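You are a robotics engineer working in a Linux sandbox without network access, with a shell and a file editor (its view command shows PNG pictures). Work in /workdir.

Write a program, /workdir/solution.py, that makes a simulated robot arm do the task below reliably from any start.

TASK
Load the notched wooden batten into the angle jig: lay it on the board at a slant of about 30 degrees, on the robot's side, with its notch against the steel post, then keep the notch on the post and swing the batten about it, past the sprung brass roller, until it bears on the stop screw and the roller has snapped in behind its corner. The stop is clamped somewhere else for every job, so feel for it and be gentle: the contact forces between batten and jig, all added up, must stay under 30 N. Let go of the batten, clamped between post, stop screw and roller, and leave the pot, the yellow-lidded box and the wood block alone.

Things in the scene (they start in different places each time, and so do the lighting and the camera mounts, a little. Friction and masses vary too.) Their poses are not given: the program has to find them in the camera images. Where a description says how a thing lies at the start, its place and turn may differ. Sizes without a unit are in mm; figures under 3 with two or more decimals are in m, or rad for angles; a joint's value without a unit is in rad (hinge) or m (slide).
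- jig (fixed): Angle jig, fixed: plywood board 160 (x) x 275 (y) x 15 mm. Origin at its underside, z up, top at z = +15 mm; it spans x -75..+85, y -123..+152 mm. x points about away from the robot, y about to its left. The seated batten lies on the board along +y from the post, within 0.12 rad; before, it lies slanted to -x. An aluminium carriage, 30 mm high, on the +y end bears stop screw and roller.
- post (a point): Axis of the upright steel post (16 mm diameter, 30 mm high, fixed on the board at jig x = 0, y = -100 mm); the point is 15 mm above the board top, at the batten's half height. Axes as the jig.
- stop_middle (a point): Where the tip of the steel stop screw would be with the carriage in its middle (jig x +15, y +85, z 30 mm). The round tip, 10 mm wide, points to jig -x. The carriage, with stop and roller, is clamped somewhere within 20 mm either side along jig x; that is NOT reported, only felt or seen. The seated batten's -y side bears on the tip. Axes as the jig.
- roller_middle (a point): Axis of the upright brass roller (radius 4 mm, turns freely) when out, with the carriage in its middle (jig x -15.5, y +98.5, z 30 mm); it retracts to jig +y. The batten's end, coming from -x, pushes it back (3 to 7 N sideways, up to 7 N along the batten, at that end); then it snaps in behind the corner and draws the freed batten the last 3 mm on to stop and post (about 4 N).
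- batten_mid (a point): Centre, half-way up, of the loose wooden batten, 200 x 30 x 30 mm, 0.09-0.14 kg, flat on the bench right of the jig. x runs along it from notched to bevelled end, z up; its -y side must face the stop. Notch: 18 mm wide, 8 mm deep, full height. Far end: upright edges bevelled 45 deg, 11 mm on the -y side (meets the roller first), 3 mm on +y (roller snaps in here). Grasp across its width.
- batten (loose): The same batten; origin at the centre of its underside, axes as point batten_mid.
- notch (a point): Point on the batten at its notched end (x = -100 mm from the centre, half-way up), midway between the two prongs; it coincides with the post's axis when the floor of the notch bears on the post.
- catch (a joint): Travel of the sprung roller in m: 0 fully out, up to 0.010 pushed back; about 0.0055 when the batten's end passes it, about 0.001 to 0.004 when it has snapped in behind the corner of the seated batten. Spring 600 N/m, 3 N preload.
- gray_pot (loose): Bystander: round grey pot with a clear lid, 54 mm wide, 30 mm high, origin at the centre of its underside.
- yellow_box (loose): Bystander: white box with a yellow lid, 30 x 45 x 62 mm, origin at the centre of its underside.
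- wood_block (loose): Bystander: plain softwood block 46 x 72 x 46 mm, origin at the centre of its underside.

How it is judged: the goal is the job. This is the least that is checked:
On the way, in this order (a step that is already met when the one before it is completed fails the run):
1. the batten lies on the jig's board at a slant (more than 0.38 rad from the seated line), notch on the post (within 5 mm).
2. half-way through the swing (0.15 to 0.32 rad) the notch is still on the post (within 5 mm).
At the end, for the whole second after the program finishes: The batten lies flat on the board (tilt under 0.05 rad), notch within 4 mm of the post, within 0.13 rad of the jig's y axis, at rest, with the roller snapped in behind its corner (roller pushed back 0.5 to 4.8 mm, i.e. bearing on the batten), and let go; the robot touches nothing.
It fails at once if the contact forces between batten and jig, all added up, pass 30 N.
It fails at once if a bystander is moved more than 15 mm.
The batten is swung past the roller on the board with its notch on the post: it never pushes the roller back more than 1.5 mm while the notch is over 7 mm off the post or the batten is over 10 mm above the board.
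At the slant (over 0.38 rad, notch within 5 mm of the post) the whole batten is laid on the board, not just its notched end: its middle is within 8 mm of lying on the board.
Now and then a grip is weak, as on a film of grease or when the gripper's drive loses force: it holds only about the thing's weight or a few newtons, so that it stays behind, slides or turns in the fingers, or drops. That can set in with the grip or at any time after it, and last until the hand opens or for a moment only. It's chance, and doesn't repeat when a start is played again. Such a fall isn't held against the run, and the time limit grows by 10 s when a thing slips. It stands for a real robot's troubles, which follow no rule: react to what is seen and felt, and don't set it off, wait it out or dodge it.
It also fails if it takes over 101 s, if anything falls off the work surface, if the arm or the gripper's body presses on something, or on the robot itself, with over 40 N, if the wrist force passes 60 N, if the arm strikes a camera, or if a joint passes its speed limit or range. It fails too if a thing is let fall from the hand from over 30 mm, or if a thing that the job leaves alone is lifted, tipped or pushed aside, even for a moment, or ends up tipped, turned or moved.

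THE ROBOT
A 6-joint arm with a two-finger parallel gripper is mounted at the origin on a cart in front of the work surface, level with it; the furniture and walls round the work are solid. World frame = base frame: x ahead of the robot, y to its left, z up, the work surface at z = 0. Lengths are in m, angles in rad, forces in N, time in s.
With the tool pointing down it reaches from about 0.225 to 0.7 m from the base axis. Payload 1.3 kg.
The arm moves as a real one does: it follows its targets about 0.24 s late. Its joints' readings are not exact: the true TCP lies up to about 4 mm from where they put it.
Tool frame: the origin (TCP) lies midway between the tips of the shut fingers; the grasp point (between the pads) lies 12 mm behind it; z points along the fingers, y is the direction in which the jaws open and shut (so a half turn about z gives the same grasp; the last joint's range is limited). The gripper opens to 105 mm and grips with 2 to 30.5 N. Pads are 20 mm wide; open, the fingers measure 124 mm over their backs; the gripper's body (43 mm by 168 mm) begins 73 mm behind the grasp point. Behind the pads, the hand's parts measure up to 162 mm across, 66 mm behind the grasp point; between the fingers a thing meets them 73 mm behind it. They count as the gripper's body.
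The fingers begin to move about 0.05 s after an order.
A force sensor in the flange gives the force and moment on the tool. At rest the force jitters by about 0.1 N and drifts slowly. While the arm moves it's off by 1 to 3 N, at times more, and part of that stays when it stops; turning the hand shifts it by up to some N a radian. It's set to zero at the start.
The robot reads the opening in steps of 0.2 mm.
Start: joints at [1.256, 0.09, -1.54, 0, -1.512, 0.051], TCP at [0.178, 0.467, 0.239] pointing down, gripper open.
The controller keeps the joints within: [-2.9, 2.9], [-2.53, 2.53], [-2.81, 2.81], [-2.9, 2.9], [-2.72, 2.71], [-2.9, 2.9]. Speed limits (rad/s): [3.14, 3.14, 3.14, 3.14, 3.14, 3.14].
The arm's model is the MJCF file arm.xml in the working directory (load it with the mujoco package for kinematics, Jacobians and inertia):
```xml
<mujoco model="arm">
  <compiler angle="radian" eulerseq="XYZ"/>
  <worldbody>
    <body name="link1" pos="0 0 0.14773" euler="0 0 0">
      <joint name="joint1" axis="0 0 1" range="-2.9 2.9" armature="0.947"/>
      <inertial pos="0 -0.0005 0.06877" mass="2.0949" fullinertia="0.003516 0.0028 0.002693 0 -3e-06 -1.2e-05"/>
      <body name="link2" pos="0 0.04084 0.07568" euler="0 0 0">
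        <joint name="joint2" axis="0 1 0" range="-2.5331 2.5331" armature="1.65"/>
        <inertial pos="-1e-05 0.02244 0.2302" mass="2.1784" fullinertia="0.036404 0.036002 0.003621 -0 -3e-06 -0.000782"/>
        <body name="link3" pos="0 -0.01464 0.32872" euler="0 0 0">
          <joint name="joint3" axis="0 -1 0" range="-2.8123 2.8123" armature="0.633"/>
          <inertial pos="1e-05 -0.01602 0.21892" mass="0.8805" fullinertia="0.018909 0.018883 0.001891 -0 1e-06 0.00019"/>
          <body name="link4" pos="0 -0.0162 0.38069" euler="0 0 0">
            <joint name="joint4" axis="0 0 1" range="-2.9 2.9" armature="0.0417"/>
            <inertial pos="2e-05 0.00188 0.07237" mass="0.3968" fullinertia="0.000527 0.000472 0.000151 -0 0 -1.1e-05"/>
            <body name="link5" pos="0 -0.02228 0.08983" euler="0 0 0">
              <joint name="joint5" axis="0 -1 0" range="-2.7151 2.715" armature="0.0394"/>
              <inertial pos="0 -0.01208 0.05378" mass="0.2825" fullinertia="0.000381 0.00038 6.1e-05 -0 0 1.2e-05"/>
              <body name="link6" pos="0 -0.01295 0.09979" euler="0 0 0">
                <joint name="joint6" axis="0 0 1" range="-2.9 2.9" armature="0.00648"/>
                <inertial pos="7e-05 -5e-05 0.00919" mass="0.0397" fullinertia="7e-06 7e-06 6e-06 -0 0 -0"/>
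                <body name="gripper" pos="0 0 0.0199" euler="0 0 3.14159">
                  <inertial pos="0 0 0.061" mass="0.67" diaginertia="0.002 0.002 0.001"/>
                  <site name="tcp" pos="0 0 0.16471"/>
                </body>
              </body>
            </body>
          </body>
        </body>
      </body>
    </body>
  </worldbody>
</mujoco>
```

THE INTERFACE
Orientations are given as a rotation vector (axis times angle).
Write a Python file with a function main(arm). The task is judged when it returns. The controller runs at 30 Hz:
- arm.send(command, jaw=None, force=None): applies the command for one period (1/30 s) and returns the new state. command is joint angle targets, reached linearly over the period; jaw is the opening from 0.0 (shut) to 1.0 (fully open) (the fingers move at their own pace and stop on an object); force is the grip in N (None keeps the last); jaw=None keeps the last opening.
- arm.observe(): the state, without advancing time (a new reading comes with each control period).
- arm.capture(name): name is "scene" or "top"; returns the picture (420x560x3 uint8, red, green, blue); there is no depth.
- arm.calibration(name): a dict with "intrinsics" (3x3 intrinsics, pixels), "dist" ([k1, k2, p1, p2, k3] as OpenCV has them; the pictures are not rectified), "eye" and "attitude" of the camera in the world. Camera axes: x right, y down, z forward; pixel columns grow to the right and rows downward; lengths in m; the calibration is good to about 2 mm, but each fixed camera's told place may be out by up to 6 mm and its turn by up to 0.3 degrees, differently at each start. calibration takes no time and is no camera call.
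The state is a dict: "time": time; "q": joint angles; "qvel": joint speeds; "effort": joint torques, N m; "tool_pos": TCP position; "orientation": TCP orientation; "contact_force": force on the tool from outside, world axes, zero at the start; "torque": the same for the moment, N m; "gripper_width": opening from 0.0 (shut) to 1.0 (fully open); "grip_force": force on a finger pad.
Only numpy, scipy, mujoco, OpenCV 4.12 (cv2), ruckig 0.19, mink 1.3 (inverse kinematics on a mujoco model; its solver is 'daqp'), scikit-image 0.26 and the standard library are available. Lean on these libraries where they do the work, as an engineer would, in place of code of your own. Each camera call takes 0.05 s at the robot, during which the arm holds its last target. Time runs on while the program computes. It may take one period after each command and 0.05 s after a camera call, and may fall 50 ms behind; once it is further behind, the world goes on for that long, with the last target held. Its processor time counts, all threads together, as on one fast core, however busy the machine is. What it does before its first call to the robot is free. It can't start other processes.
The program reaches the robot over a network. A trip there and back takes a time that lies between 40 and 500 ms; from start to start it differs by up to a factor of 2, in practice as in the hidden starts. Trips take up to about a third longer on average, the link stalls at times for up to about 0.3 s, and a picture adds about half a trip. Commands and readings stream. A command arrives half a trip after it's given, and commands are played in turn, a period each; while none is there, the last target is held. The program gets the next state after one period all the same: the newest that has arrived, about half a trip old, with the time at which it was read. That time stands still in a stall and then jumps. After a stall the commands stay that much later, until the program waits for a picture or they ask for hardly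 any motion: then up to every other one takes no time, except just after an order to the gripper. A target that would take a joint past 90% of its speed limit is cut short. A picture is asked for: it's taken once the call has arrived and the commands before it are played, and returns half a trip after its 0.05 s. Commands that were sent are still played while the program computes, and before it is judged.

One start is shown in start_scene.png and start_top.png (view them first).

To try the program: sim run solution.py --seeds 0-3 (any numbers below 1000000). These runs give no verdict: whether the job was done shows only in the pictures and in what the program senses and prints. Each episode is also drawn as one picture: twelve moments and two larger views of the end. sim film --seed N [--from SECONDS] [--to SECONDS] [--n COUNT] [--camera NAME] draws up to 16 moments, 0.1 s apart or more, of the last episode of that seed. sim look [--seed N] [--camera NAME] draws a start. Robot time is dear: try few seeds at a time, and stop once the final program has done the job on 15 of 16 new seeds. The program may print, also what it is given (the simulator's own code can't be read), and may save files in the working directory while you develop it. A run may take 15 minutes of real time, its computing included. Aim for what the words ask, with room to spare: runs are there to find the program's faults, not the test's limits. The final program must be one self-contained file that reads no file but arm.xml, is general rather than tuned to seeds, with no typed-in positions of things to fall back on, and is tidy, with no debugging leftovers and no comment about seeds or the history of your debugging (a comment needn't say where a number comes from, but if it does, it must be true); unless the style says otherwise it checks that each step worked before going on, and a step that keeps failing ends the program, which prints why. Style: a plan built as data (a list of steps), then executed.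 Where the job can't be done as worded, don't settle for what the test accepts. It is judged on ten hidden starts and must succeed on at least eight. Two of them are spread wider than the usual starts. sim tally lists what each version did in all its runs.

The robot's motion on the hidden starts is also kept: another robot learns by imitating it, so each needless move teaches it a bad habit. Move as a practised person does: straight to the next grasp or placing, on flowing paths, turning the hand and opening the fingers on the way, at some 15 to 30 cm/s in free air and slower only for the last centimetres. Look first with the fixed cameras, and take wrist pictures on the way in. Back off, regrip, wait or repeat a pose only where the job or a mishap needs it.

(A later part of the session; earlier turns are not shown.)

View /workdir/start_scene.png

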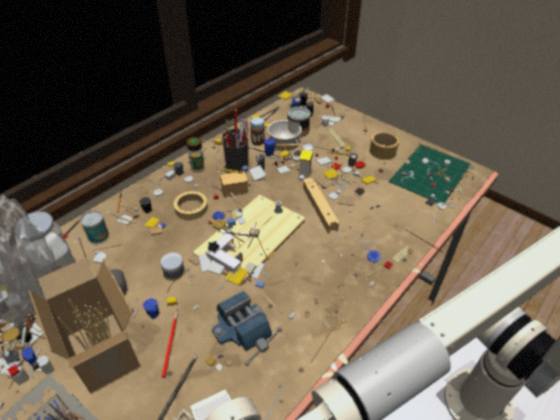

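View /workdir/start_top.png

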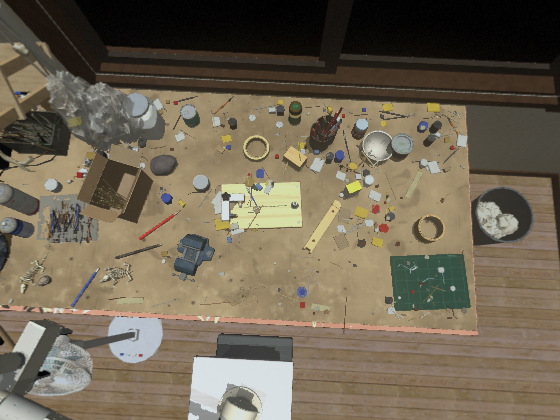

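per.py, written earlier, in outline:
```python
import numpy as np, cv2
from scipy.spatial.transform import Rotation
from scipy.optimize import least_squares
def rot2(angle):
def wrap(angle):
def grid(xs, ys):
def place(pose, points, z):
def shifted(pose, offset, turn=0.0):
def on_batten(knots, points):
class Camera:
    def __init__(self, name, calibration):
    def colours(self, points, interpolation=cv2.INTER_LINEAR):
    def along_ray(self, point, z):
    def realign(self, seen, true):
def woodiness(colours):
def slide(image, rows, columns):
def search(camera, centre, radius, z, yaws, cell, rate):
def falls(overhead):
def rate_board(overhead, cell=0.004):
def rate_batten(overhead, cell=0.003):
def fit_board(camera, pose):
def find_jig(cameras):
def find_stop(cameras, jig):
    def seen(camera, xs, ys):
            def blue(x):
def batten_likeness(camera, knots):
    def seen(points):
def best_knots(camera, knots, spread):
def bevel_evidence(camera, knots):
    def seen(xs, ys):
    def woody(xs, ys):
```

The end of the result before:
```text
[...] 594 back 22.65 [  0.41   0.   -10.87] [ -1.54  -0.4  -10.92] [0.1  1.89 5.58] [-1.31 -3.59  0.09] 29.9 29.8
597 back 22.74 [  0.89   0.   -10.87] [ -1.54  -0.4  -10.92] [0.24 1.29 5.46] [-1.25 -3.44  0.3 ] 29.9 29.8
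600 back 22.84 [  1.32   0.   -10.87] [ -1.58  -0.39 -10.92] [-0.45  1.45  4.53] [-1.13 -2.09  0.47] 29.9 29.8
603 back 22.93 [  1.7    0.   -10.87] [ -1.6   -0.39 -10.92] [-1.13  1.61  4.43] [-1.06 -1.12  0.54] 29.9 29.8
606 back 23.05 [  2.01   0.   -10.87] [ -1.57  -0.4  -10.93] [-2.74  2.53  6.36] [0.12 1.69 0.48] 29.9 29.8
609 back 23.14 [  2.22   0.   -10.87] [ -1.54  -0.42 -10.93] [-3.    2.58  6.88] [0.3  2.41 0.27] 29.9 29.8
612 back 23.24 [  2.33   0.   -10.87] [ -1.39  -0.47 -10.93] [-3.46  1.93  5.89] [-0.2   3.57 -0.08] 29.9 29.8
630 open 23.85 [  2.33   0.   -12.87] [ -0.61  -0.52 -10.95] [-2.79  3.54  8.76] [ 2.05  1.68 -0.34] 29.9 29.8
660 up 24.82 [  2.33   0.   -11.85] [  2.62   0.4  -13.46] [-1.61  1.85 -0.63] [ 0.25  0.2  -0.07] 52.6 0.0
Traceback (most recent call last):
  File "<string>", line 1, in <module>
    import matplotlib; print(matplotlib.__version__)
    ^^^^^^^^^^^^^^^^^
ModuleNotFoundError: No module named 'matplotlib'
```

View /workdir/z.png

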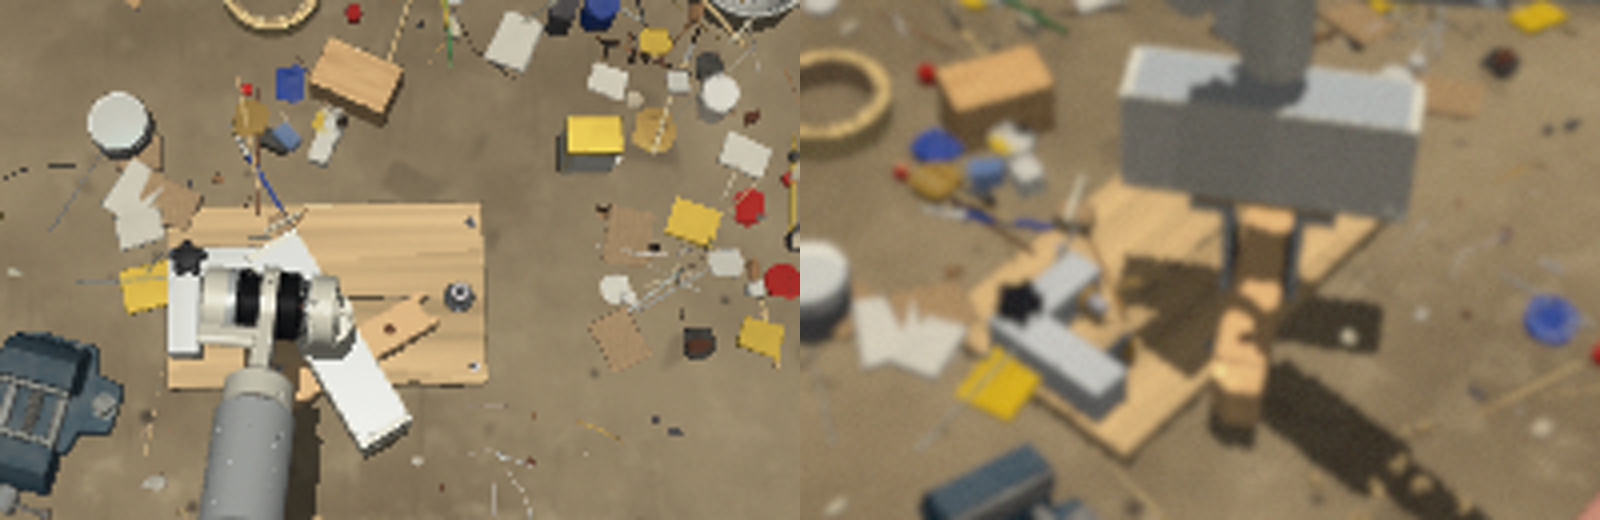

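```bash
cd /workdir; cat > a2.py <<'E'
import numpy as np,pickle,glob,mujoco
np.set_printoptions(precision=2,suppress=True,linewidth=200)
m=mujoco.MjModel.from_xml_path('arm.xml');md=mujoco.MjData(m)
d=pickle.load(open(sorted(glob.glob('data/e1_*'))[0],'rb')); L=d['log']
for i in list(range(140,200,10))+list(range(300,690,6)):
    t,p,q,s=L[i]; md.qpos[:]=s['q']; mujoco.mj_forward(m,md)
    print(i,t,(q-s['q'])*1e3,s['effort']-md.qfrc_bias,s['contact_force'])
T=np.array([s['time'] for *_,s in L]); print(np.diff(T)[:100])
E
python a2.py
```

```text
140 down [ -0.11  45.61 -22.1   -0.11  68.23   0.07] [-1.67  5.15 -1.75 -0.23  0.51  0.17] [ 0.56 -1.54  0.11]
150 w [-0.01  4.89 -2.16 -0.11  8.09  0.07] [-1.66  4.07 -1.63 -0.3   0.48  0.17] [ 0.39 -1.03  0.16]
160 close [-0.    0.6  -0.45 -0.11  0.38 -0.1 ] [-1.68  4.9  -1.95 -0.35  0.47  0.14] [-0.02 -1.41 -0.26]
170 close [ 0.14  0.13 -0.06  0.1  -0.25 -0.4 ] [-1.55  5.   -1.92 -0.31  0.37  0.06] [ 0.37 -1.2  -0.14]
180 close [ 0.14  0.13 -0.05  0.1  -0.25 -0.4 ] [-1.56  5.16 -1.93 -0.32  0.38  0.01] [ 0.1  -1.19 -0.03]
190 close [ 0.14  0.12 -0.06  0.1  -0.26 -0.4 ] [-1.55  5.37 -1.93 -0.31  0.38 -0.08] [ 0.35 -1.19  0.07]
300 lower [  0.8   42.49 -22.48   0.09  58.16   1.24] [ 1.63  5.29 -1.68 -0.11  0.48  0.15] [-1.29 -2.56 -1.99]
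306 w [  0.27  30.26 -14.87   0.09  43.32   0.19] [ 1.66  4.64 -1.49 -0.08  0.49  0.15] [-1.53 -2.32 -1.8 ]
312 w [ 0.08 12.09 -5.71  0.09 17.95  0.02] [ 1.68  3.88 -1.2  -0.05  0.49  0.16] [-0.46 -2.81 -1.43]
318 w [ 0.02  1.98 -0.97  0.09  3.57  0.  ] [ 1.68  3.77 -1.26 -0.03  0.47  0.16] [-0.41 -2.73 -2.14]
324 w [-0.01  0.53 -0.43  0.09  0.66  0.  ] [ 1.68  4.11 -1.38 -0.    0.46  0.15] [-0.82 -2.66 -1.9 ]
330 w [-0.01  0.01 -0.01  0.09 -0.    0.  ] [ 1.67  4.14 -1.4   0.1   0.47  0.15] [-0.75 -2.67 -1.87]
336 w [-0.    0.   -0.01  0.09 -0.    0.  ] [ 1.66  4.14 -1.39  0.13  0.46  0.15] [-0.58 -2.43 -1.63]
342 touch [-0.01  0.19 -0.08  0.09  0.27  0.  ] [ 1.63  4.15 -1.41  0.18  0.46  0.15] [-0.65 -2.55 -1.46]
348 touch [-0.01  1.33 -0.6   0.09  1.92  0.  ] [ 1.65  4.15 -1.4   0.21  0.46  0.16] [-0.87 -2.43 -2.17]
354 touch [-0.01  2.35 -1.12  0.09  2.93  0.  ] [ 1.65  4.42 -1.6   0.22  0.45  0.15] [-0.6  -2.59 -2.11]
360 touch [-0.01  2.09 -0.83  0.09  3.18  0.01] [ 1.64  4.14 -1.37  0.26  0.47  0.15] [-0.93 -2.46 -1.22]
366 touch [-0.01  2.18 -0.94  0.09  3.21  0.  ] [ 1.64  4.18 -1.41  0.29  0.47  0.15] [-0.87 -2.66 -1.19]
372 touch [-0.01  2.24 -0.95  0.09  3.21  0.  ] [ 1.64  4.17 -1.39  0.3   0.47  0.15] [-0.84 -2.19 -1.54]
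378 touch [-0.01  2.3  -0.97  0.09  3.28  0.  ] [ 1.63  4.18 -1.4   0.34  0.46  0.16] [-0.71 -2.28 -1.54]
384 touch [-0.01  2.32 -0.96  0.09  3.28  0.  ] [ 1.62  4.17 -1.39  0.37  0.47  0.15] [-0.82 -2.46 -1.51]
390 touch [-0.01  2.23 -0.92  0.09  3.15  0.  ] [ 1.61  4.17 -1.4   0.41  0.47  0.15] [-0.98 -2.53 -1.56]
396 touch [-0.01  2.62 -1.07  0.09  3.69  0.  ] [ 1.61  4.18 -1.39  0.42  0.47  0.16] [-1.16 -2.52 -1.43]
402 touch [-0.01  2.32 -0.93 -0.08  3.28  0.  ] [ 1.62  4.11 -1.38  0.35  0.47  0.16] [-0.58 -2.49 -1.6 ]
408 touch [-0.01  2.98 -1.2  -0.08  4.17  0.  ] [ 1.59  4.2  -1.41  0.34  0.46  0.16] [-0.8  -2.61 -1.32]
414 touch [-0.01  3.29 -1.3  -0.08  4.55 -0.  ] [ 1.58  4.18 -1.41  0.31  0.47  0.15] [-1.01 -2.98 -1.66]
420 touch [-0.01  3.47 -1.35 -0.08  4.84  0.  ] [ 1.59  4.18 -1.4   0.28  0.46  0.16] [-0.32 -2.4  -1.52]
426 touch [-0.01  3.35 -1.29 -0.08  4.64  0.  ] [ 1.59  4.17 -1.41  0.25  0.47  0.17] [-0.58 -2.72 -1.69]
432 touch [-0.01  3.36 -1.28 -0.08  4.64  0.  ] [ 1.57  4.17 -1.4   0.21  0.47  0.16] [-0.71 -2.8  -1.38]
438 touch [-0.01  3.37 -1.27 -0.08  4.64 -0.  ] [ 1.57  4.18 -1.4   0.19  0.47  0.16] [-1.   -2.92 -1.13]
444 touch [-0.    3.91 -1.66 -0.07  4.98  0.01] [ 1.57  5.2  -1.66  0.19  0.63  0.15] [-1.69 -2.43  1.01]
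450 touch_hold [-0.02  4.02 -2.1  -0.07  4.28 -0.01] [ 1.57  7.   -2.28  0.16  0.93  0.15] [-2.73 -2.14  4.77]
456 touch_hold [-0.03  3.82 -2.32 -0.05  3.32 -0.02] [ 1.57  8.44 -2.66  0.14  1.23  0.16] [-3.53 -1.82  7.95]
462 touch_hold [-0.04  3.7  -2.44 -0.04  2.54 -0.19] [ 1.56  9.28 -2.84  0.16  1.45  0.15] [-4.03 -1.06 10.25]
468 touch_hold [-0.03  3.69 -2.46 -0.04  2.26 -0.19] [ 1.56  9.4  -2.87  0.15  1.49  0.13] [-4.35 -1.35 10.38]
474 touch_hold [-0.03  3.68 -2.46 -0.04  2.25 -0.19] [ 1.55  9.43 -2.87  0.16  1.5   0.14] [-4.05 -1.27 10.62]
480 touch_hold [-0.03  3.68 -2.46 -0.04  2.25 -0.19] [ 1.57  9.44 -2.87  0.16  1.52  0.14] [-4.14 -1.15 10.57]
486 up [-0.03  2.89 -2.17 -0.04  1.17 -0.19] [ 1.56  9.43 -2.88  0.15  1.51  0.13] [-4.3  -0.97 10.81]
492 up [-0.03  0.35 -1.23 -0.04 -2.31 -0.19] [ 1.57  9.1  -2.82  0.15  1.44  0.13] [-3.82 -1.24 10.56]
498 w [-0.03 -0.8  -0.79 -0.04 -3.91 -0.19] [ 1.55  6.91 -2.46  0.14  0.67  0.13] [-4.3  -1.08 10.59]
504 w [-0.03 -0.86 -0.87 -0.04 -3.74 -0.19] [ 1.56  4.79 -2.06  0.14 -0.22  0.15] [-1.8  -1.44  8.18]
510 w [-0.03 -0.88 -0.93 -0.04 -3.65 -0.19] [ 1.56  4.25 -1.95  0.16 -0.58  0.12] [-0.23 -1.93  6.87]
516 push [-0.87  0.02  0.2  -0.04 -3.85 -1.03] [ 1.56  4.16 -1.92  0.15 -0.68  0.13] [ 0.03 -2.05  6.48]
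522 push [-2.13  1.37  1.89 -0.04 -4.19 -2.28] [ 1.26  4.58 -1.68  0.15 -0.71  0.11] [-0.05 -1.91  6.57]
528 push [-3.38  2.68  3.52 -0.05 -4.44 -3.54] [ 0.33  5.97 -1.01  0.15 -0.77 -0.01] [-0.01 -1.74  5.54]
534 push_hold [-4.19  3.36  4.36 -0.02 -3.3  -3.59] [-1.31  7.1  -0.23  0.13 -0.87 -0.17] [ 0.56 -2.71  3.36]
540 push_hold [-3.47  1.54  2.05 -0.19 -0.37 -1.1 ] [-2.75  7.4  -0.08  0.11 -0.37 -0.12] [-1.81 -0.42  5.15]
546 push_hold [-2.31  0.8   1.12 -0.18  0.05 -0.45] [-2.61  7.46 -0.04  0.09 -0.31 -0.12] [-1.88 -0.5   5.12]
552 push_hold [-2.13  0.66  0.95 -0.18  0.12 -0.31] [-2.63  7.47 -0.04  0.08 -0.31 -0.13] [-2.05 -0.54  5.26]
558 push_hold [-2.12  0.64  0.93 -0.18  0.14 -0.29] [-2.64  7.48 -0.04  0.1  -0.29 -0.13] [-1.8  -0.75  5.35]
564 push_hold [-2.12  0.65  0.93 -0.18  0.14 -0.29] [-2.63  7.49 -0.03  0.11 -0.29 -0.13] [-1.65 -0.47  5.11]
570 back [-2.08  0.59  0.87 -0.18  0.15 -0.24] [-2.64  7.49 -0.02  0.1  -0.29 -0.12] [-1.96 -0.66  5.52]
576 back [-1.47 -0.06  0.04 -0.18  0.32  0.37] [-2.63  7.48 -0.03  0.1  -0.3  -0.12] [-2.05 -0.3   5.12]
582 back [-0.32 -1.3  -1.52 -0.18  0.63  1.52] [-2.39  7.14 -0.23  0.09 -0.28 -0.1 ] [-2.13 -0.63  5.07]
588 back [ 1.16 -2.88 -3.49 -0.18  1.03  2.99] [-1.67  6.04 -0.88  0.11 -0.21 -0.  ] [-1.89 -0.42  4.88]
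594 back [ 2.72 -4.56 -5.58 -0.18  1.45  4.55] [-0.5   4.3  -1.93  0.09 -0.06  0.18] [-1.66 -0.92  5.58]
600 back [ 4.19 -6.1  -7.51 -0.12  1.79  5.04] [ 0.67  2.5  -3.01  0.1   0.07  0.22] [-1.   -1.14  4.53]
606 back [ 5.15 -7.19 -8.82  0.09  1.93  3.86] [ 2.21 -0.94 -4.8   0.09  0.36  0.2 ] [-0.71 -3.66  6.36]
612 back [ 5.22 -7.04 -8.62  0.27  1.18  2.58] [ 2.7  -1.2  -5.03  0.13  0.15  0.14] [ 0.18 -3.96  5.89]
618 dn [ 4.43 -5.38 -7.79  0.26  1.8   1.51] [ 2.63 -1.22 -5.06  0.14  0.1   0.14] [ 0.59 -4.42  5.63]
624 dn [ 3.92 -3.15 -7.76  0.27  3.94  1.  ] [ 2.69 -1.08 -5.12  0.14  0.14  0.12] [ 0.39 -4.57  6.23]
630 open [ 3.85 -2.55 -7.82  0.45  4.46  0.86] [ 2.67  0.49 -5.34  0.21  0.6   0.14] [-1.54 -4.23  8.76]
636 open [ 3.29 -2.83 -4.09  0.27  2.42  0.78] [ 1.76  1.35 -1.47  0.24  0.49  0.14] [ 0.28 -1.97  0.26]
642 open [ 1.06 -2.86  0.61  0.27  0.75  0.39] [ 1.64 -1.48 -1.76  0.33  0.47  0.15] [-0.68 -2.34 -0.3 ]
648 open [ 0.19 -2.86  0.62  0.27  0.3   0.18] [ 1.66 -4.08 -1.49  0.41  0.48  0.16] [-0.9  -2.21 -0.02]
654 open [-0.01 -2.06  0.63  0.08  0.15  0.1 ] [ 1.69 -4.85 -1.19  0.4   0.49  0.16] [-0.33 -2.35 -0.32]
660 up [-0.03 -2.2   1.18  0.04 -1.94  0.11] [ 1.68 -4.78 -0.93  0.41  0.53  0.17] [-0.72 -2.34 -0.63]
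666 up [ -0.02 -20.61   9.02   0.03 -28.96  -0.07] [ 1.65 -4.96 -0.58  0.42  0.42  0.15] [-0.95 -2.18 -0.49]
672 up [ -0.03 -45.3   24.77   0.03 -68.12  -0.07] [ 1.63 -5.95  2.16  0.43 -0.53  0.16] [ 0.19 -2.05 -0.94]
678 up [ -0.02 -55.94  36.95   0.02 -90.27  -0.07] [ 1.62 -5.89  2.2   0.42 -0.51  0.14] [-0.79 -2.12  0.  ]
684 up [ -0.03 -44.92  35.34   0.02 -80.26  -0.07] [ 1.59 -5.28  2.02  0.45 -0.52  0.12] [ 0.   -2.23 -0.38]
[0.03 0.03 0.03 0.05 0.03 0.04 0.03 0.03 0.03 0.03 0.03 0.02 0.05 0.02 0.04 0.04 0.02 0.04 0.02 0.03 0.02 0.04 0.02 0.05 0.03 0.03 0.03 0.03 0.03 0.04 0.02 0.03 0.03 0.04 0.03 0.02 0.03 0.03 0.02
 0.03 0.04 0.03 0.02 0.04 0.02 0.02 0.06 0.02 0.04 0.04 0.02 0.02 0.03 0.04 0.03 0.04 0.03 0.03 0.04 0.03 0.02 0.03 0.03 0.03 0.03 0.02 0.04 0.04 0.02 0.03 0.04 0.03 0.04 0.03 0.03 0.03 0.02 0.02
 0.03 0.06 0.02 0.02 0.04 0.05 0.03 0.03 0.03 0.03 0.02 0.04 0.03 0.04 0.02 0.03 0.02 0.04 0.04 0.03 0.02 0.03]
```

```bash
cd /workdir; cat > rob.py <<'E'
import mink, mujoco
from ruckig import InputParameter, Ruckig, Trajectory
from collections import deque
PERIOD=1/30; JAW_SPAN=.105; SENSOR_HEIGHT=.165
class StepFailed(Exception): pass

# ------------------------------------------------------------------- robot

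def profile(length, speed):
    """Duration and progress (0 to 1, against time) of a jerk-limited move from rest to rest."""
    move, trajectory = InputParameter(1), Trajectory(1)
    move.target_position = [max(length, 1e-6)]
    move.max_velocity, move.max_acceleration, move.max_jerk = [speed], [0.7], [4.0]
    Ruckig(1).calculate(move, trajectory)
    def progress(t):
        return trajectory.at_time(np.clip(t, 0, trajectory.duration))[0][0] / move.target_position[0]
    return trajectory.duration, progress


class Robot:
    """The arm with its hand pointing down, commanded in poses (x, y, z, yaw) of the TCP."""

    def __init__(self, arm):
        self.configuration = mink.Configuration(mujoco.MjModel.from_xml_path("arm.xml"))
        self.task = mink.FrameTask("tcp", "site", position_cost=1.0, orientation_cost=1.0)
        self.arm = arm
        self.state = arm.observe()
        self.configuration.update(self.state["q"])
        self.target = np.r_[self.state["tool_pos"], self.yaw()]
        self.wrenches = deque(maxlen=4)
        self.lags = deque([0.6], maxlen=60)

    def yaw(self):
        x_axis = Rotation.from_rotvec(self.state["orientation"]).apply([1, 0, 0])
        return np.arctan2(x_axis[1], x_axis[0])

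    def pose(self):
        return np.r_[self.state["tool_pos"], self.target[3] + wrap(self.yaw() - self.target[3])]

    def opening(self):
        return self.state["gripper_width"] * JAW_SPAN

    def wrench(self):
        return np.mean(self.wrenches, 0)

    def lag(self):
        """Time from giving a target to reading that the arm has reached it."""
        return np.median(self.lags)

    def send(self, pose, opening=None, grip=None):
        rotation = mink.SO3.from_z_radians(pose[3]) @ mink.SO3.from_x_radians(np.pi)
        self.task.set_target(mink.SE3.from_rotation_and_translation(rotation, pose[:3]))
        for _ in range(2):
            velocity = mink.solve_ik(self.configuration, [self.task], 1.0, "daqp", damping=1e-6)
            self.configuration.integrate_inplace(velocity, 1.0)
        jaw = None if opening is None else opening / JAW_SPAN
        self.state = self.arm.send(self.configuration.q, jaw=jaw, force=grip)
        self.wrenches.append(np.r_[self.state["contact_force"], self.state["torque"]])
        speed = np.linalg.norm(pose[:3] - self.target[:3]) / PERIOD
        if speed > 0.29:
            self.lags.append(np.linalg.norm(pose[:3] - self.state["tool_pos"]) / speed)
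        self.target = np.array(pose)

    def hold(self, seconds):
        for _ in range(round(seconds / PERIOD)):
            self.send(self.target)

    def path(self, *legs):
        """Poses along legs (goal, speed, overlap); each leg sets off `overlap` s before the last ends."""
        start, previous, end, moves = self.target.copy(), self.target, 0.0, []
        for goal, speed, overlap in legs:
            change = np.asarray(goal) - previous
            duration, progress = profile(max(np.linalg.norm(change[:3]), 0.2 * abs(change[3])), speed)
            begin = max(end - overlap, 0.0)
            moves.append((begin, progress, change))
            previous, end = np.asarray(goal), max(end, begin + duration)
        for t in np.arange(PERIOD, end + PERIOD, PERIOD):
            yield start + sum(progress(t - begin) * change for begin, progress, change in moves)
E
cat > devlog.py <<'E'

import pickle as _p, os as _os, time as _t
_main=main
class _Spy:
    def __init__(s,arm): s.a=arm; s.log=[]; s.pics=[]; s.notes=[]
    def send(s,q,jaw=None,force=None):
        st=s.a.send(q,jaw=jaw,force=force); s.log.append((np.array(q),jaw,force,st)); return st
    def observe(s): return s.a.observe()
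    def calibration(s,n): return s.a.calibration(n)
    def capture(s,n):
        im=s.a.capture(n); s.pics.append((n,im,len(s.log),s.a.observe())); return im
def note(tag,**k): _spy.notes.append((tag,len(_spy.log),k))
def main(arm):
    global _spy
    np.set_printoptions(precision=4,suppress=True,linewidth=200)
    _spy=_Spy(arm)
    try: _main(_spy)
    finally:
        f=f'data/r_{_t.time():.3f}.pkl'; print('log',f)
        _p.dump(dict(log=_spy.log,pics=_spy.pics,notes=_spy.notes,cal={n:arm.calibration(n) for n in('top','scene')}),open(f,'wb'))
E
cat > exp2_tail.py <<'E'
def main(arm):
    R=Robot(arm)
    C=[Camera(n,arm.calibration(n)) for n in('top','scene')]
    def snap():
        for c in C: c.image=arm.capture(c.name).astype(np.float32)
    snap()
    jig,_=find_jig(C); kn,sk,_,_=find_batten(C,place(jig,[-.06,-.28],0)[:2],.25,np.array([.03]))
    mid=(kn.mean(0)+sk.mean(0))/2; d=kn[1]-kn[0]; by=np.arctan2(d[1],d[0])
    lay=jig[2]+np.pi/2+.52; turn=wrap(lay-by)
    g=by+np.pi*np.round((-.3-turn/2-by)/np.pi)
    R.send(R.target,opening=.058)
    for p in R.path(([*mid[:2],.09,g],.3,0),([*mid[:2],.01,g],.15,.5)): R.send(p)
    R.hold(.2); R.send(R.target,opening=0,grip=10); note('close')
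    for i in range(60):
        R.send(R.target)
        if R.state['grip_force']>8 and R.opening()<.032: break
    zg=R.pose()[2]; note('lift'); print(i,R.lag(),R.opening())
    post=place(jig,POST,0)[:2]; u=np.array([np.cos(lay),np.sin(lay)]); h=post+u*.125
    for p in R.path(([*mid[:2],.082,g],.2,0),([*h,.082,g+turn],.3,.45),([*h,zg+.019,g+turn],.15,.5),([*h,zg+.0145,g+turn],.01,.15)): R.send(p)
    note('down'); R.hold(.9)
    print(R.pose()-R.target,R.opening(),R.wrench())
    note('sight',jig=jig,hand=R.pose(),lay=lay,by=by); snap()
    R.send(R.target,opening=.05);R.hold(.5)
E
cat per.py rob.py exp2_tail.py devlog.py > exp2.py; sim run exp2.py --seeds 4-15 | grep -v drawn
```

```text
seed 4: ran (12.01 s, 0.26 s of it while the program computed)
  peaks (forces smoothed over 0.04 s; joint_speed as a share of its limit): {'wrist_N': 4.32, 'joint_speed': 0.42}
  printed:
    11 0.4460870126919081 0.030054825813820674
    [ 0.0004 -0.      0.0006 -0.0001] 0.030054825813820674 [ 1.2487 -1.4501  1.8113 -0.048   0.0967 -0.0099]
    log data/r_1799217603.791.pkl
seed 5: ran (11.22 s, 0.27 s of it while the program computed)
  peaks (forces smoothed over 0.04 s; joint_speed as a share of its limit): {'wrist_N': 2.71, 'joint_speed': 0.32}
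  printed:
    9 0.39444744901412065 0.030054825813820674
    [ 0.0003 -0.      0.0004 -0.    ] 0.030054825813820674 [ 2.9464 -3.7328  1.2992 -0.2328 -0.0778 -0.2093]
    log data/r_1799217602.947.pkl
seed 6: ran (11.56 s, 0.26 s of it while the program computed)
  peaks (forces smoothed over 0.04 s; joint_speed as a share of its limit): {'wrist_N': 4.71, 'joint_speed': 0.34}
  printed:
    11 0.5572250408964357 0.029886921758994857
    [ 0.0002 -0.0001  0.0003  0.    ] 0.029886921758994857 [-3.6747  0.137   0.1585  0.0018  0.111  -0.0222]
    log data/r_1799217603.796.pkl
seed 7: ran (11.22 s, 0.27 s of it while the program computed)
  peaks (forces smoothed over 0.04 s; joint_speed as a share of its limit): {'wrist_N': 3.94, 'joint_speed': 0.27}
  printed:
    8 0.47246664504148606 0.030054825813820674
    [ 0.     -0.      0.      0.0001] 0.030054825813820674 [-2.7766 -3.8425 -0.8143 -0.0875  0.063  -0.0668]
    log data/r_1799217603.415.pkl
seed 8: ran (11.87 s, 0.26 s of it while the program computed)
  peaks (forces smoothed over 0.04 s; joint_speed as a share of its limit): {'wrist_N': 4.69, 'joint_speed': 0.36}
  printed:
    11 0.5666851295798694 0.029886921758994857
    [ 0.0001  0.      0.0001 -0.    ] 0.029886921758994857 [ 5.2985 -0.2824 -0.3935 -0.0088  0.0139  0.0927]
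    log data/r_1799217611.396.pkl
seed 9: ran (11.69 s, 0.27 s of it while the program computed)
  peaks (forces smoothed over 0.04 s; joint_speed as a share of its limit): {'wrist_N': 2.66, 'joint_speed': 0.41}
  printed:
    8 0.36725499940989625 0.029886921758994857
    [ 0.0002 -0.0001  0.0002  0.    ] 0.029886921758994857 [-0.9476  2.9908 -0.0696 -0.0263  0.0177 -0.0209]
    log data/r_1799217611.743.pkl
seed 10: ran (11.12 s, 0.26 s of it while the program computed)
  peaks (forces smoothed over 0.04 s; joint_speed as a share of its limit): {'wrist_N': 5.93, 'joint_speed': 0.64}
  printed:
    11 0.4379880855031422 0.029886921758994857
    [ 0.0004 -0.      0.0007 -0.0001] 0.029886921758994857 [ 3.1149  0.489   1.1814 -0.0121  0.199  -0.0686]
    log data/r_1799217610.901.pkl
seed 11: ran (10.86 s, 0.26 s of it while the program computed)
  peaks (forces smoothed over 0.04 s; joint_speed as a share of its limit): {'wrist_N': 3.65, 'joint_speed': 0.32}
  printed:
    10 0.33771053831091036 0.029886921758994857
    [ 0.0001 -0.      0.0002 -0.    ] 0.029886921758994857 [-0.7478  3.312   0.2279  0.01    0.036   0.025 ]
    log data/r_1799217611.409.pkl
seed 12: ran (11.83 s, 0.27 s of it while the program computed)
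  peaks (forces smoothed over 0.04 s; joint_speed as a share of its limit): {'wrist_N': 2.46, 'joint_speed': 0.38}
  printed:
    10 0.4065231317753731 0.029886921758994857
    [ 0. -0.  0. -0.] 0.0005037121644774415 [ 0.1213 -0.5904  0.5814  0.0244  0.0295  0.0212]
    log data/r_1799217620.578.pkl
seed 13: ran (11.0 s, 0.25 s of it while the program computed)
  peaks (forces smoothed over 0.04 s; joint_speed as a share of its limit): {'wrist_N': 2.66, 'joint_speed': 0.51}
  printed:
    10 0.3902389926887206 0.029886921758994857
    [ 0.0002 -0.0001  0.0003  0.    ] 0.029886921758994857 [ 4.8921  1.4576  0.7435  0.0707  0.0931 -0.1547]
    log data/r_1799217618.301.pkl
seed 14: ran (11.35 s, 0.26 s of it while the program computed)
  peaks (forces smoothed over 0.04 s; joint_speed as a share of its limit): {'wrist_N': 2.24, 'joint_speed': 0.62}
  printed:
    9 0.3779824522031355 0.029886921758994857
    [ 0.0002 -0.      0.0004  0.    ] 0.029886921758994857 [-0.7784  1.1823  0.4068 -0.0024  0.024   0.0101]
    log data/r_1799217618.803.pkl
seed 15: ran (11.49 s, 0.27 s of it while the program computed)
  peaks (forces smoothed over 0.04 s; joint_speed as a share of its limit): {'wrist_N': 2.26, 'joint_speed': 0.36}
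  printed:
    9 0.34043309097356156 0.030054825813820674
    [ 0.0002 -0.0001  0.0003 -0.    ] 0.030054825813820674 [-1.772   0.0745 -0.4256  0.0118 -0.0127  0.0277]
    log data/r_1799217619.501.pkl
12 run
```

```bash
cd /workdir; cat > a3.py <<'E'
from per import *; import pickle,glob
def setup(d):
    C=[Camera(n,d['cal'][n]) for n in('top','scene')]
    for c,p in zip(C,d['pics']): c.image=p[1].astype(np.float32)
    jig,_=find_jig(C); return C,jig
if __name__=='__main__':
  rows=[]
  for f in sorted(glob.glob('data/r_*'))[:12]:
    d=pickle.load(open(f,'rb')); C,jig=setup(d)
    n=[k for t,i,k in d['notes'] if t=='sight'][0]; i=[i for t,i,k in d['notes'] if t=='down'][0]
    print(f[-11:],' '.join(f"{(s['tool_pos'][2]-n['hand'][2])*1e3:.1f}:{s['contact_force'][2]:.1f}" for *_,s in d['log'][i-18:i+27:3]))
    for c,p in zip(C,d['pics'][2:]): c.image=p[1].astype(np.float32)
    g=grid(np.arange(-.15,.13,.0007),np.arange(-.04,.04,.0007)); r=[]
    for c in C:
        m=np.ascontiguousarray(np.rot90(c.colours(place(np.r_[n['hand'][:2],n['lay']],g,.045),cv2.INTER_CUBIC)).clip(0,255).astype(np.uint8))
        for x in(-.06,.06): cv2.circle(m,(int((x+.15)/.0007),57),1,(255,0,0),-1)
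        r.append(m)
    rows.append(np.hstack(r))
  cv2.imwrite('z.png',np.hstack([np.vstack(rows[:6]),np.vstack(rows[6:])])[...,::-1])
E
python a3.py; sim film --seed 12 --from 5 --to 10 --n 12
```

View /workdir/z.png

```text
602.947.pkl 50.5:0.0 40.5:0.2 25.2:-0.3 14.0:-0.7 8.2:-1.1 5.1:-1.2 3.1:-1.1 1.7:-0.9 0.6:-0.6 0.0:-1.1 0.0:-0.2 0.0:0.0 0.0:0.0 0.0:0.1 0.0:1.0
603.415.pkl 43.5:-1.3 33.1:0.0 21.8:-1.5 12.6:-1.9 7.5:-1.5 5.1:-0.9 3.0:-0.7 1.7:-0.7 0.8:-1.2 0.3:-0.9 0.2:-0.6 0.1:-0.8 0.0:-1.2 0.0:-1.2 0.0:-0.8
603.791.pkl 55.6:-2.1 47.7:-2.0 37.5:-1.1 26.2:-1.2 14.7:-2.0 7.8:-1.2 4.7:-1.5 2.9:-1.0 1.4:-0.9 0.3:-0.9 0.0:-0.2 0.0:-0.3 0.0:0.5 0.0:0.1 0.0:1.9
603.796.pkl 52.6:-0.5 46.8:-0.2 34.7:-0.5 21.4:-1.1 11.9:-1.7 6.9:-0.4 4.5:-1.5 2.8:-0.5 1.4:-0.3 0.4:-0.6 0.0:-0.4 0.0:0.3 0.0:0.3 0.0:0.0 0.0:0.2
610.901.pkl 59.5:0.1 55.9:-2.0 48.6:0.3 36.4:-1.1 26.8:-0.7 16.7:-0.8 10.7:-1.0 6.2:-1.3 3.6:-1.1 1.9:-1.2 0.6:-0.7 0.0:0.8 0.0:0.2 0.0:0.2 0.0:1.1
611.396.pkl 54.1:0.1 47.4:-1.3 41.1:-0.5 25.1:-0.9 14.3:-2.0 8.2:-1.4 5.2:-1.1 3.3:-1.1 1.9:-0.5 1.0:-1.1 0.3:-0.6 0.1:-0.7 0.0:-0.8 0.0:-0.3 0.0:-0.5
611.409.pkl 50.3:-0.1 40.2:-0.9 30.2:0.1 19.0:-2.0 10.9:-1.5 6.8:-0.9 4.3:-0.1 2.6:-0.2 1.2:-0.8 0.5:-0.8 0.1:-0.7 0.0:-0.3 0.0:0.2 0.0:0.3 0.0:0.3
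611.743.pkl 46.9:-2.9 36.8:-0.7 25.0:-1.0 14.2:-1.4 7.8:-1.7 5.1:-1.7 3.1:-0.9 1.7:-1.7 0.7:-1.6 0.1:-1.2 0.0:-0.9 0.0:-0.8 0.0:-0.7 0.0:-0.1 0.0:-0.2
618.301.pkl 52.0:-1.9 47.9:-1.3 42.6:0.3 34.4:-0.9 20.6:-1.0 11.0:-0.4 6.7:-0.9 4.6:-0.9 2.5:-1.1 1.2:-0.8 0.4:-1.1 0.0:-0.6 0.0:0.1 0.0:0.3 0.0:0.8
618.803.pkl 52.0:-0.4 43.6:-0.5 34.8:-1.5 19.9:-1.7 11.3:-1.1 7.3:-1.2 4.4:-1.7 2.7:-1.2 1.3:-1.5 0.3:-0.9 0.0:-0.4 0.0:-0.4 0.0:-0.4 0.0:0.3 0.0:0.7
619.501.pkl 58.7:0.9 56.0:-0.5 51.2:-1.7 42.0:0.8 31.0:-1.6 17.4:-0.4 9.6:-0.5 5.8:-1.1 3.7:-0.6 2.2:-0.3 1.0:-1.0 0.3:-0.8 0.0:-0.6 0.0:-0.5 -0.0:-0.7
620.578.pkl 57.0:0.5 49.2:0.6 39.8:-0.1 27.7:-0.1 16.0:-0.2 9.1:0.1 5.9:0.2 3.7:0.2 2.2:0.3 1.0:0.1 0.4:0.0 0.2:0.3 0.1:0.1 0.1:0.7 0.0:0.7
picture: /workdir/pics/part_0_12.png
```

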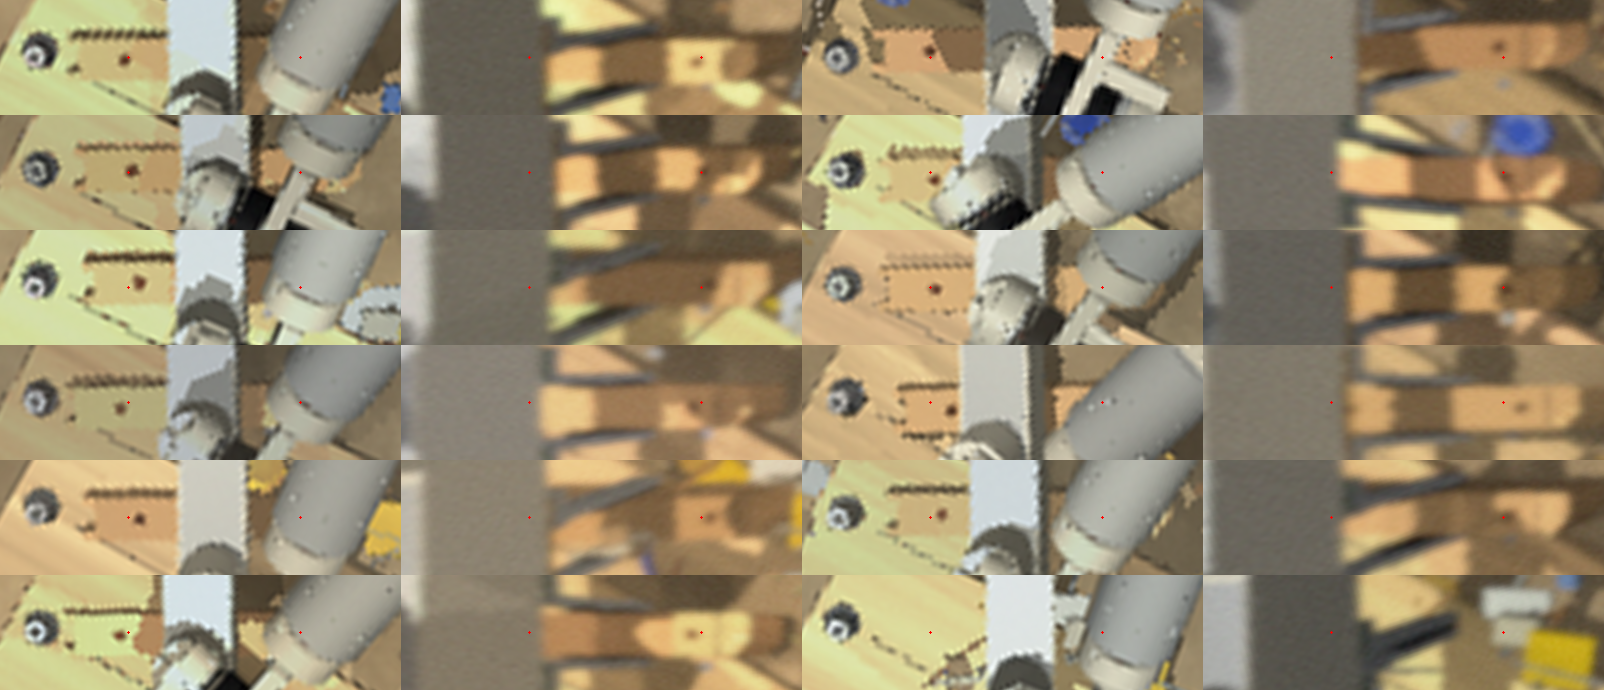

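View /workdir/pics/part_0_12.png

```bash
cd /workdir; python - <<'E'
import pickle,glob,numpy as np
np.set_printoptions(precision=3,suppress=True)
d=pickle.load(open(glob.glob('data/r_*620.578.pkl')[0],'rb'))
i=[i for t,i,k in d['notes'] if t=='close'][0]
for q,j,f,s in d['log'][i-2:i+70:2]: print(round(s['time'],2),s['tool_pos'],round(s['gripper_width']*105,1),round(s['grip_force'],1),s['contact_force'],s['torque'])
E
```

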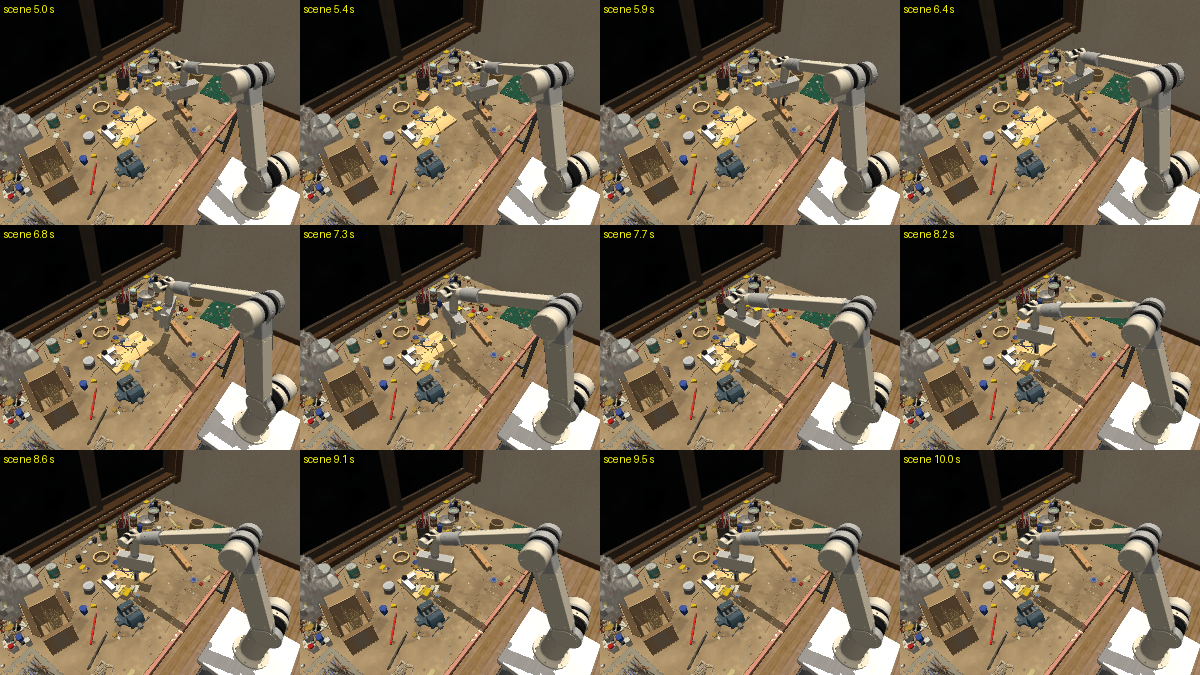

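```text
4.75 [ 0.515 -0.273  0.032] 57.9 0.0 [ 1.079  1.754 -0.413] [-0.084  0.029  0.029]
4.81 [ 0.515 -0.273  0.025] 57.9 0.0 [ 0.7    1.784 -0.564] [-0.059  0.026  0.031]
4.88 [ 0.514 -0.273  0.019] 57.9 0.0 [0.882 1.874 0.077] [-0.068  0.028  0.035]
4.94 [ 0.514 -0.273  0.015] 57.9 0.0 [1.033 2.918 0.063] [-0.066  0.026  0.028]
5.02 [ 0.514 -0.273  0.013] 53.1 0.0 [1.256 1.958 0.193] [-0.066  0.039  0.018]
5.08 [ 0.514 -0.273  0.012] 40.5 0.0 [ 0.917  1.437 -0.136] [-0.082  0.038  0.027]
5.15 [ 0.514 -0.273  0.011] 29.9 10.0 [0.353 2.732 2.029] [0.036 0.131 0.032]
5.22 [ 0.514 -0.273  0.011] 29.9 10.0 [-0.136  2.189  2.636] [0.006 0.226 0.023]
5.27 [ 0.514 -0.273  0.011] 29.9 10.0 [0.257 2.585 2.561] [0.002 0.202 0.019]
5.33 [ 0.514 -0.273  0.011] 29.9 10.0 [-0.126  2.374  2.54 ] [0.017 0.211 0.034]
5.42 [ 0.514 -0.273  0.011] 29.9 10.0 [0.897 2.085 1.195] [-0.089 -0.     0.035]
5.47 [ 0.514 -0.273  0.01 ] 29.9 10.0 [0.562 2.054 1.466] [-0.08  -0.017  0.045]
5.55 [ 0.514 -0.273  0.01 ] 29.9 10.0 [1.22  1.948 1.331] [-0.089 -0.04   0.045]
5.62 [ 0.513 -0.273  0.01 ] 29.9 10.0 [1.195 1.3   0.1  ] [-0.115 -0.056  0.026]
5.68 [ 0.512 -0.272  0.01 ] 29.9 10.0 [ 1.405  1.269 -2.155] [-0.099  0.004  0.018]
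5.75 [ 0.51  -0.271  0.013] 29.9 10.0 [ 0.847  1.594 -1.791] [-0.096  0.016  0.03 ]
5.82 [ 0.509 -0.271  0.019] 29.9 10.0 [ 0.419  2.249 -1.528] [-0.057  0.051  0.028]
5.88 [ 0.51  -0.271  0.029] 29.7 10.0 [ 2.094  1.31  -0.875] [-0.088  0.066  0.039]
5.95 [ 0.511 -0.272  0.041] 9.9 0.0 [ 1.746  1.487 -0.533] [-0.093  0.027  0.03 ]
5.99 [ 0.512 -0.273  0.048] 4.2 0.0 [ 0.842  1.289 -0.48 ] [-0.085  0.034  0.031]
6.08 [ 0.513 -0.272  0.063] 0.7 0.0 [0.45  1.169 0.574] [-0.106  0.047  0.013]
6.15 [ 0.514 -0.269  0.07 ] 0.5 0.0 [-0.177  0.136  0.823] [-0.09   0.032  0.019]
6.21 [ 0.516 -0.265  0.075] 0.5 0.0 [-0.141  2.446  0.658] [-0.088  0.073  0.009]
6.28 [ 0.518 -0.259  0.08 ] 0.5 0.0 [-1.099  2.062  0.457] [-0.084  0.041  0.01 ]
6.33 [ 0.521 -0.253  0.082] 0.5 0.0 [ 0.789  0.521 -1.093] [-0.099  0.017  0.008]
6.42 [ 0.524 -0.242  0.084] 0.5 0.0 [ 0.535  0.74  -1.403] [-0.085  0.039  0.003]
6.48 [ 0.527 -0.232  0.085] 0.5 0.0 [1.682 1.284 0.43 ] [-0.066  0.019  0.023]
6.55 [ 0.53  -0.22   0.085] 0.5 0.0 [-1.882  1.803 -0.888] [-0.064 -0.008  0.022]
6.62 [ 0.532 -0.209  0.085] 0.5 0.0 [ 0.635  1.621 -0.091] [-0.052  0.003  0.004]
6.68 [ 0.535 -0.197  0.085] 0.5 0.0 [-0.868  1.319  1.313] [-0.05   0.008  0.009]
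6.74 [ 0.538 -0.187  0.085] 0.5 0.0 [0.398 1.698 1.697] [-0.04   0.006  0.005]
6.81 [ 0.541 -0.175  0.085] 0.5 0.0 [-0.091  1.303  1.756] [-0.042  0.007 -0.001]
6.88 [ 0.544 -0.162  0.085] 0.5 0.0 [-0.398  1.815 -0.062] [-0.052 -0.003  0.007]
6.95 [ 0.547 -0.15   0.085] 0.5 0.0 [ 0.966  2.697 -0.411] [-0.044  0.002 -0.011]
7.02 [ 0.55  -0.139  0.085] 0.5 0.0 [0.286 0.749 0.33 ] [-0.027 -0.007  0.009]
7.03 [ 0.551 -0.137  0.085] 0.5 0.0 [-0.028  0.637  0.123] [-0.025 -0.013  0.002]
```

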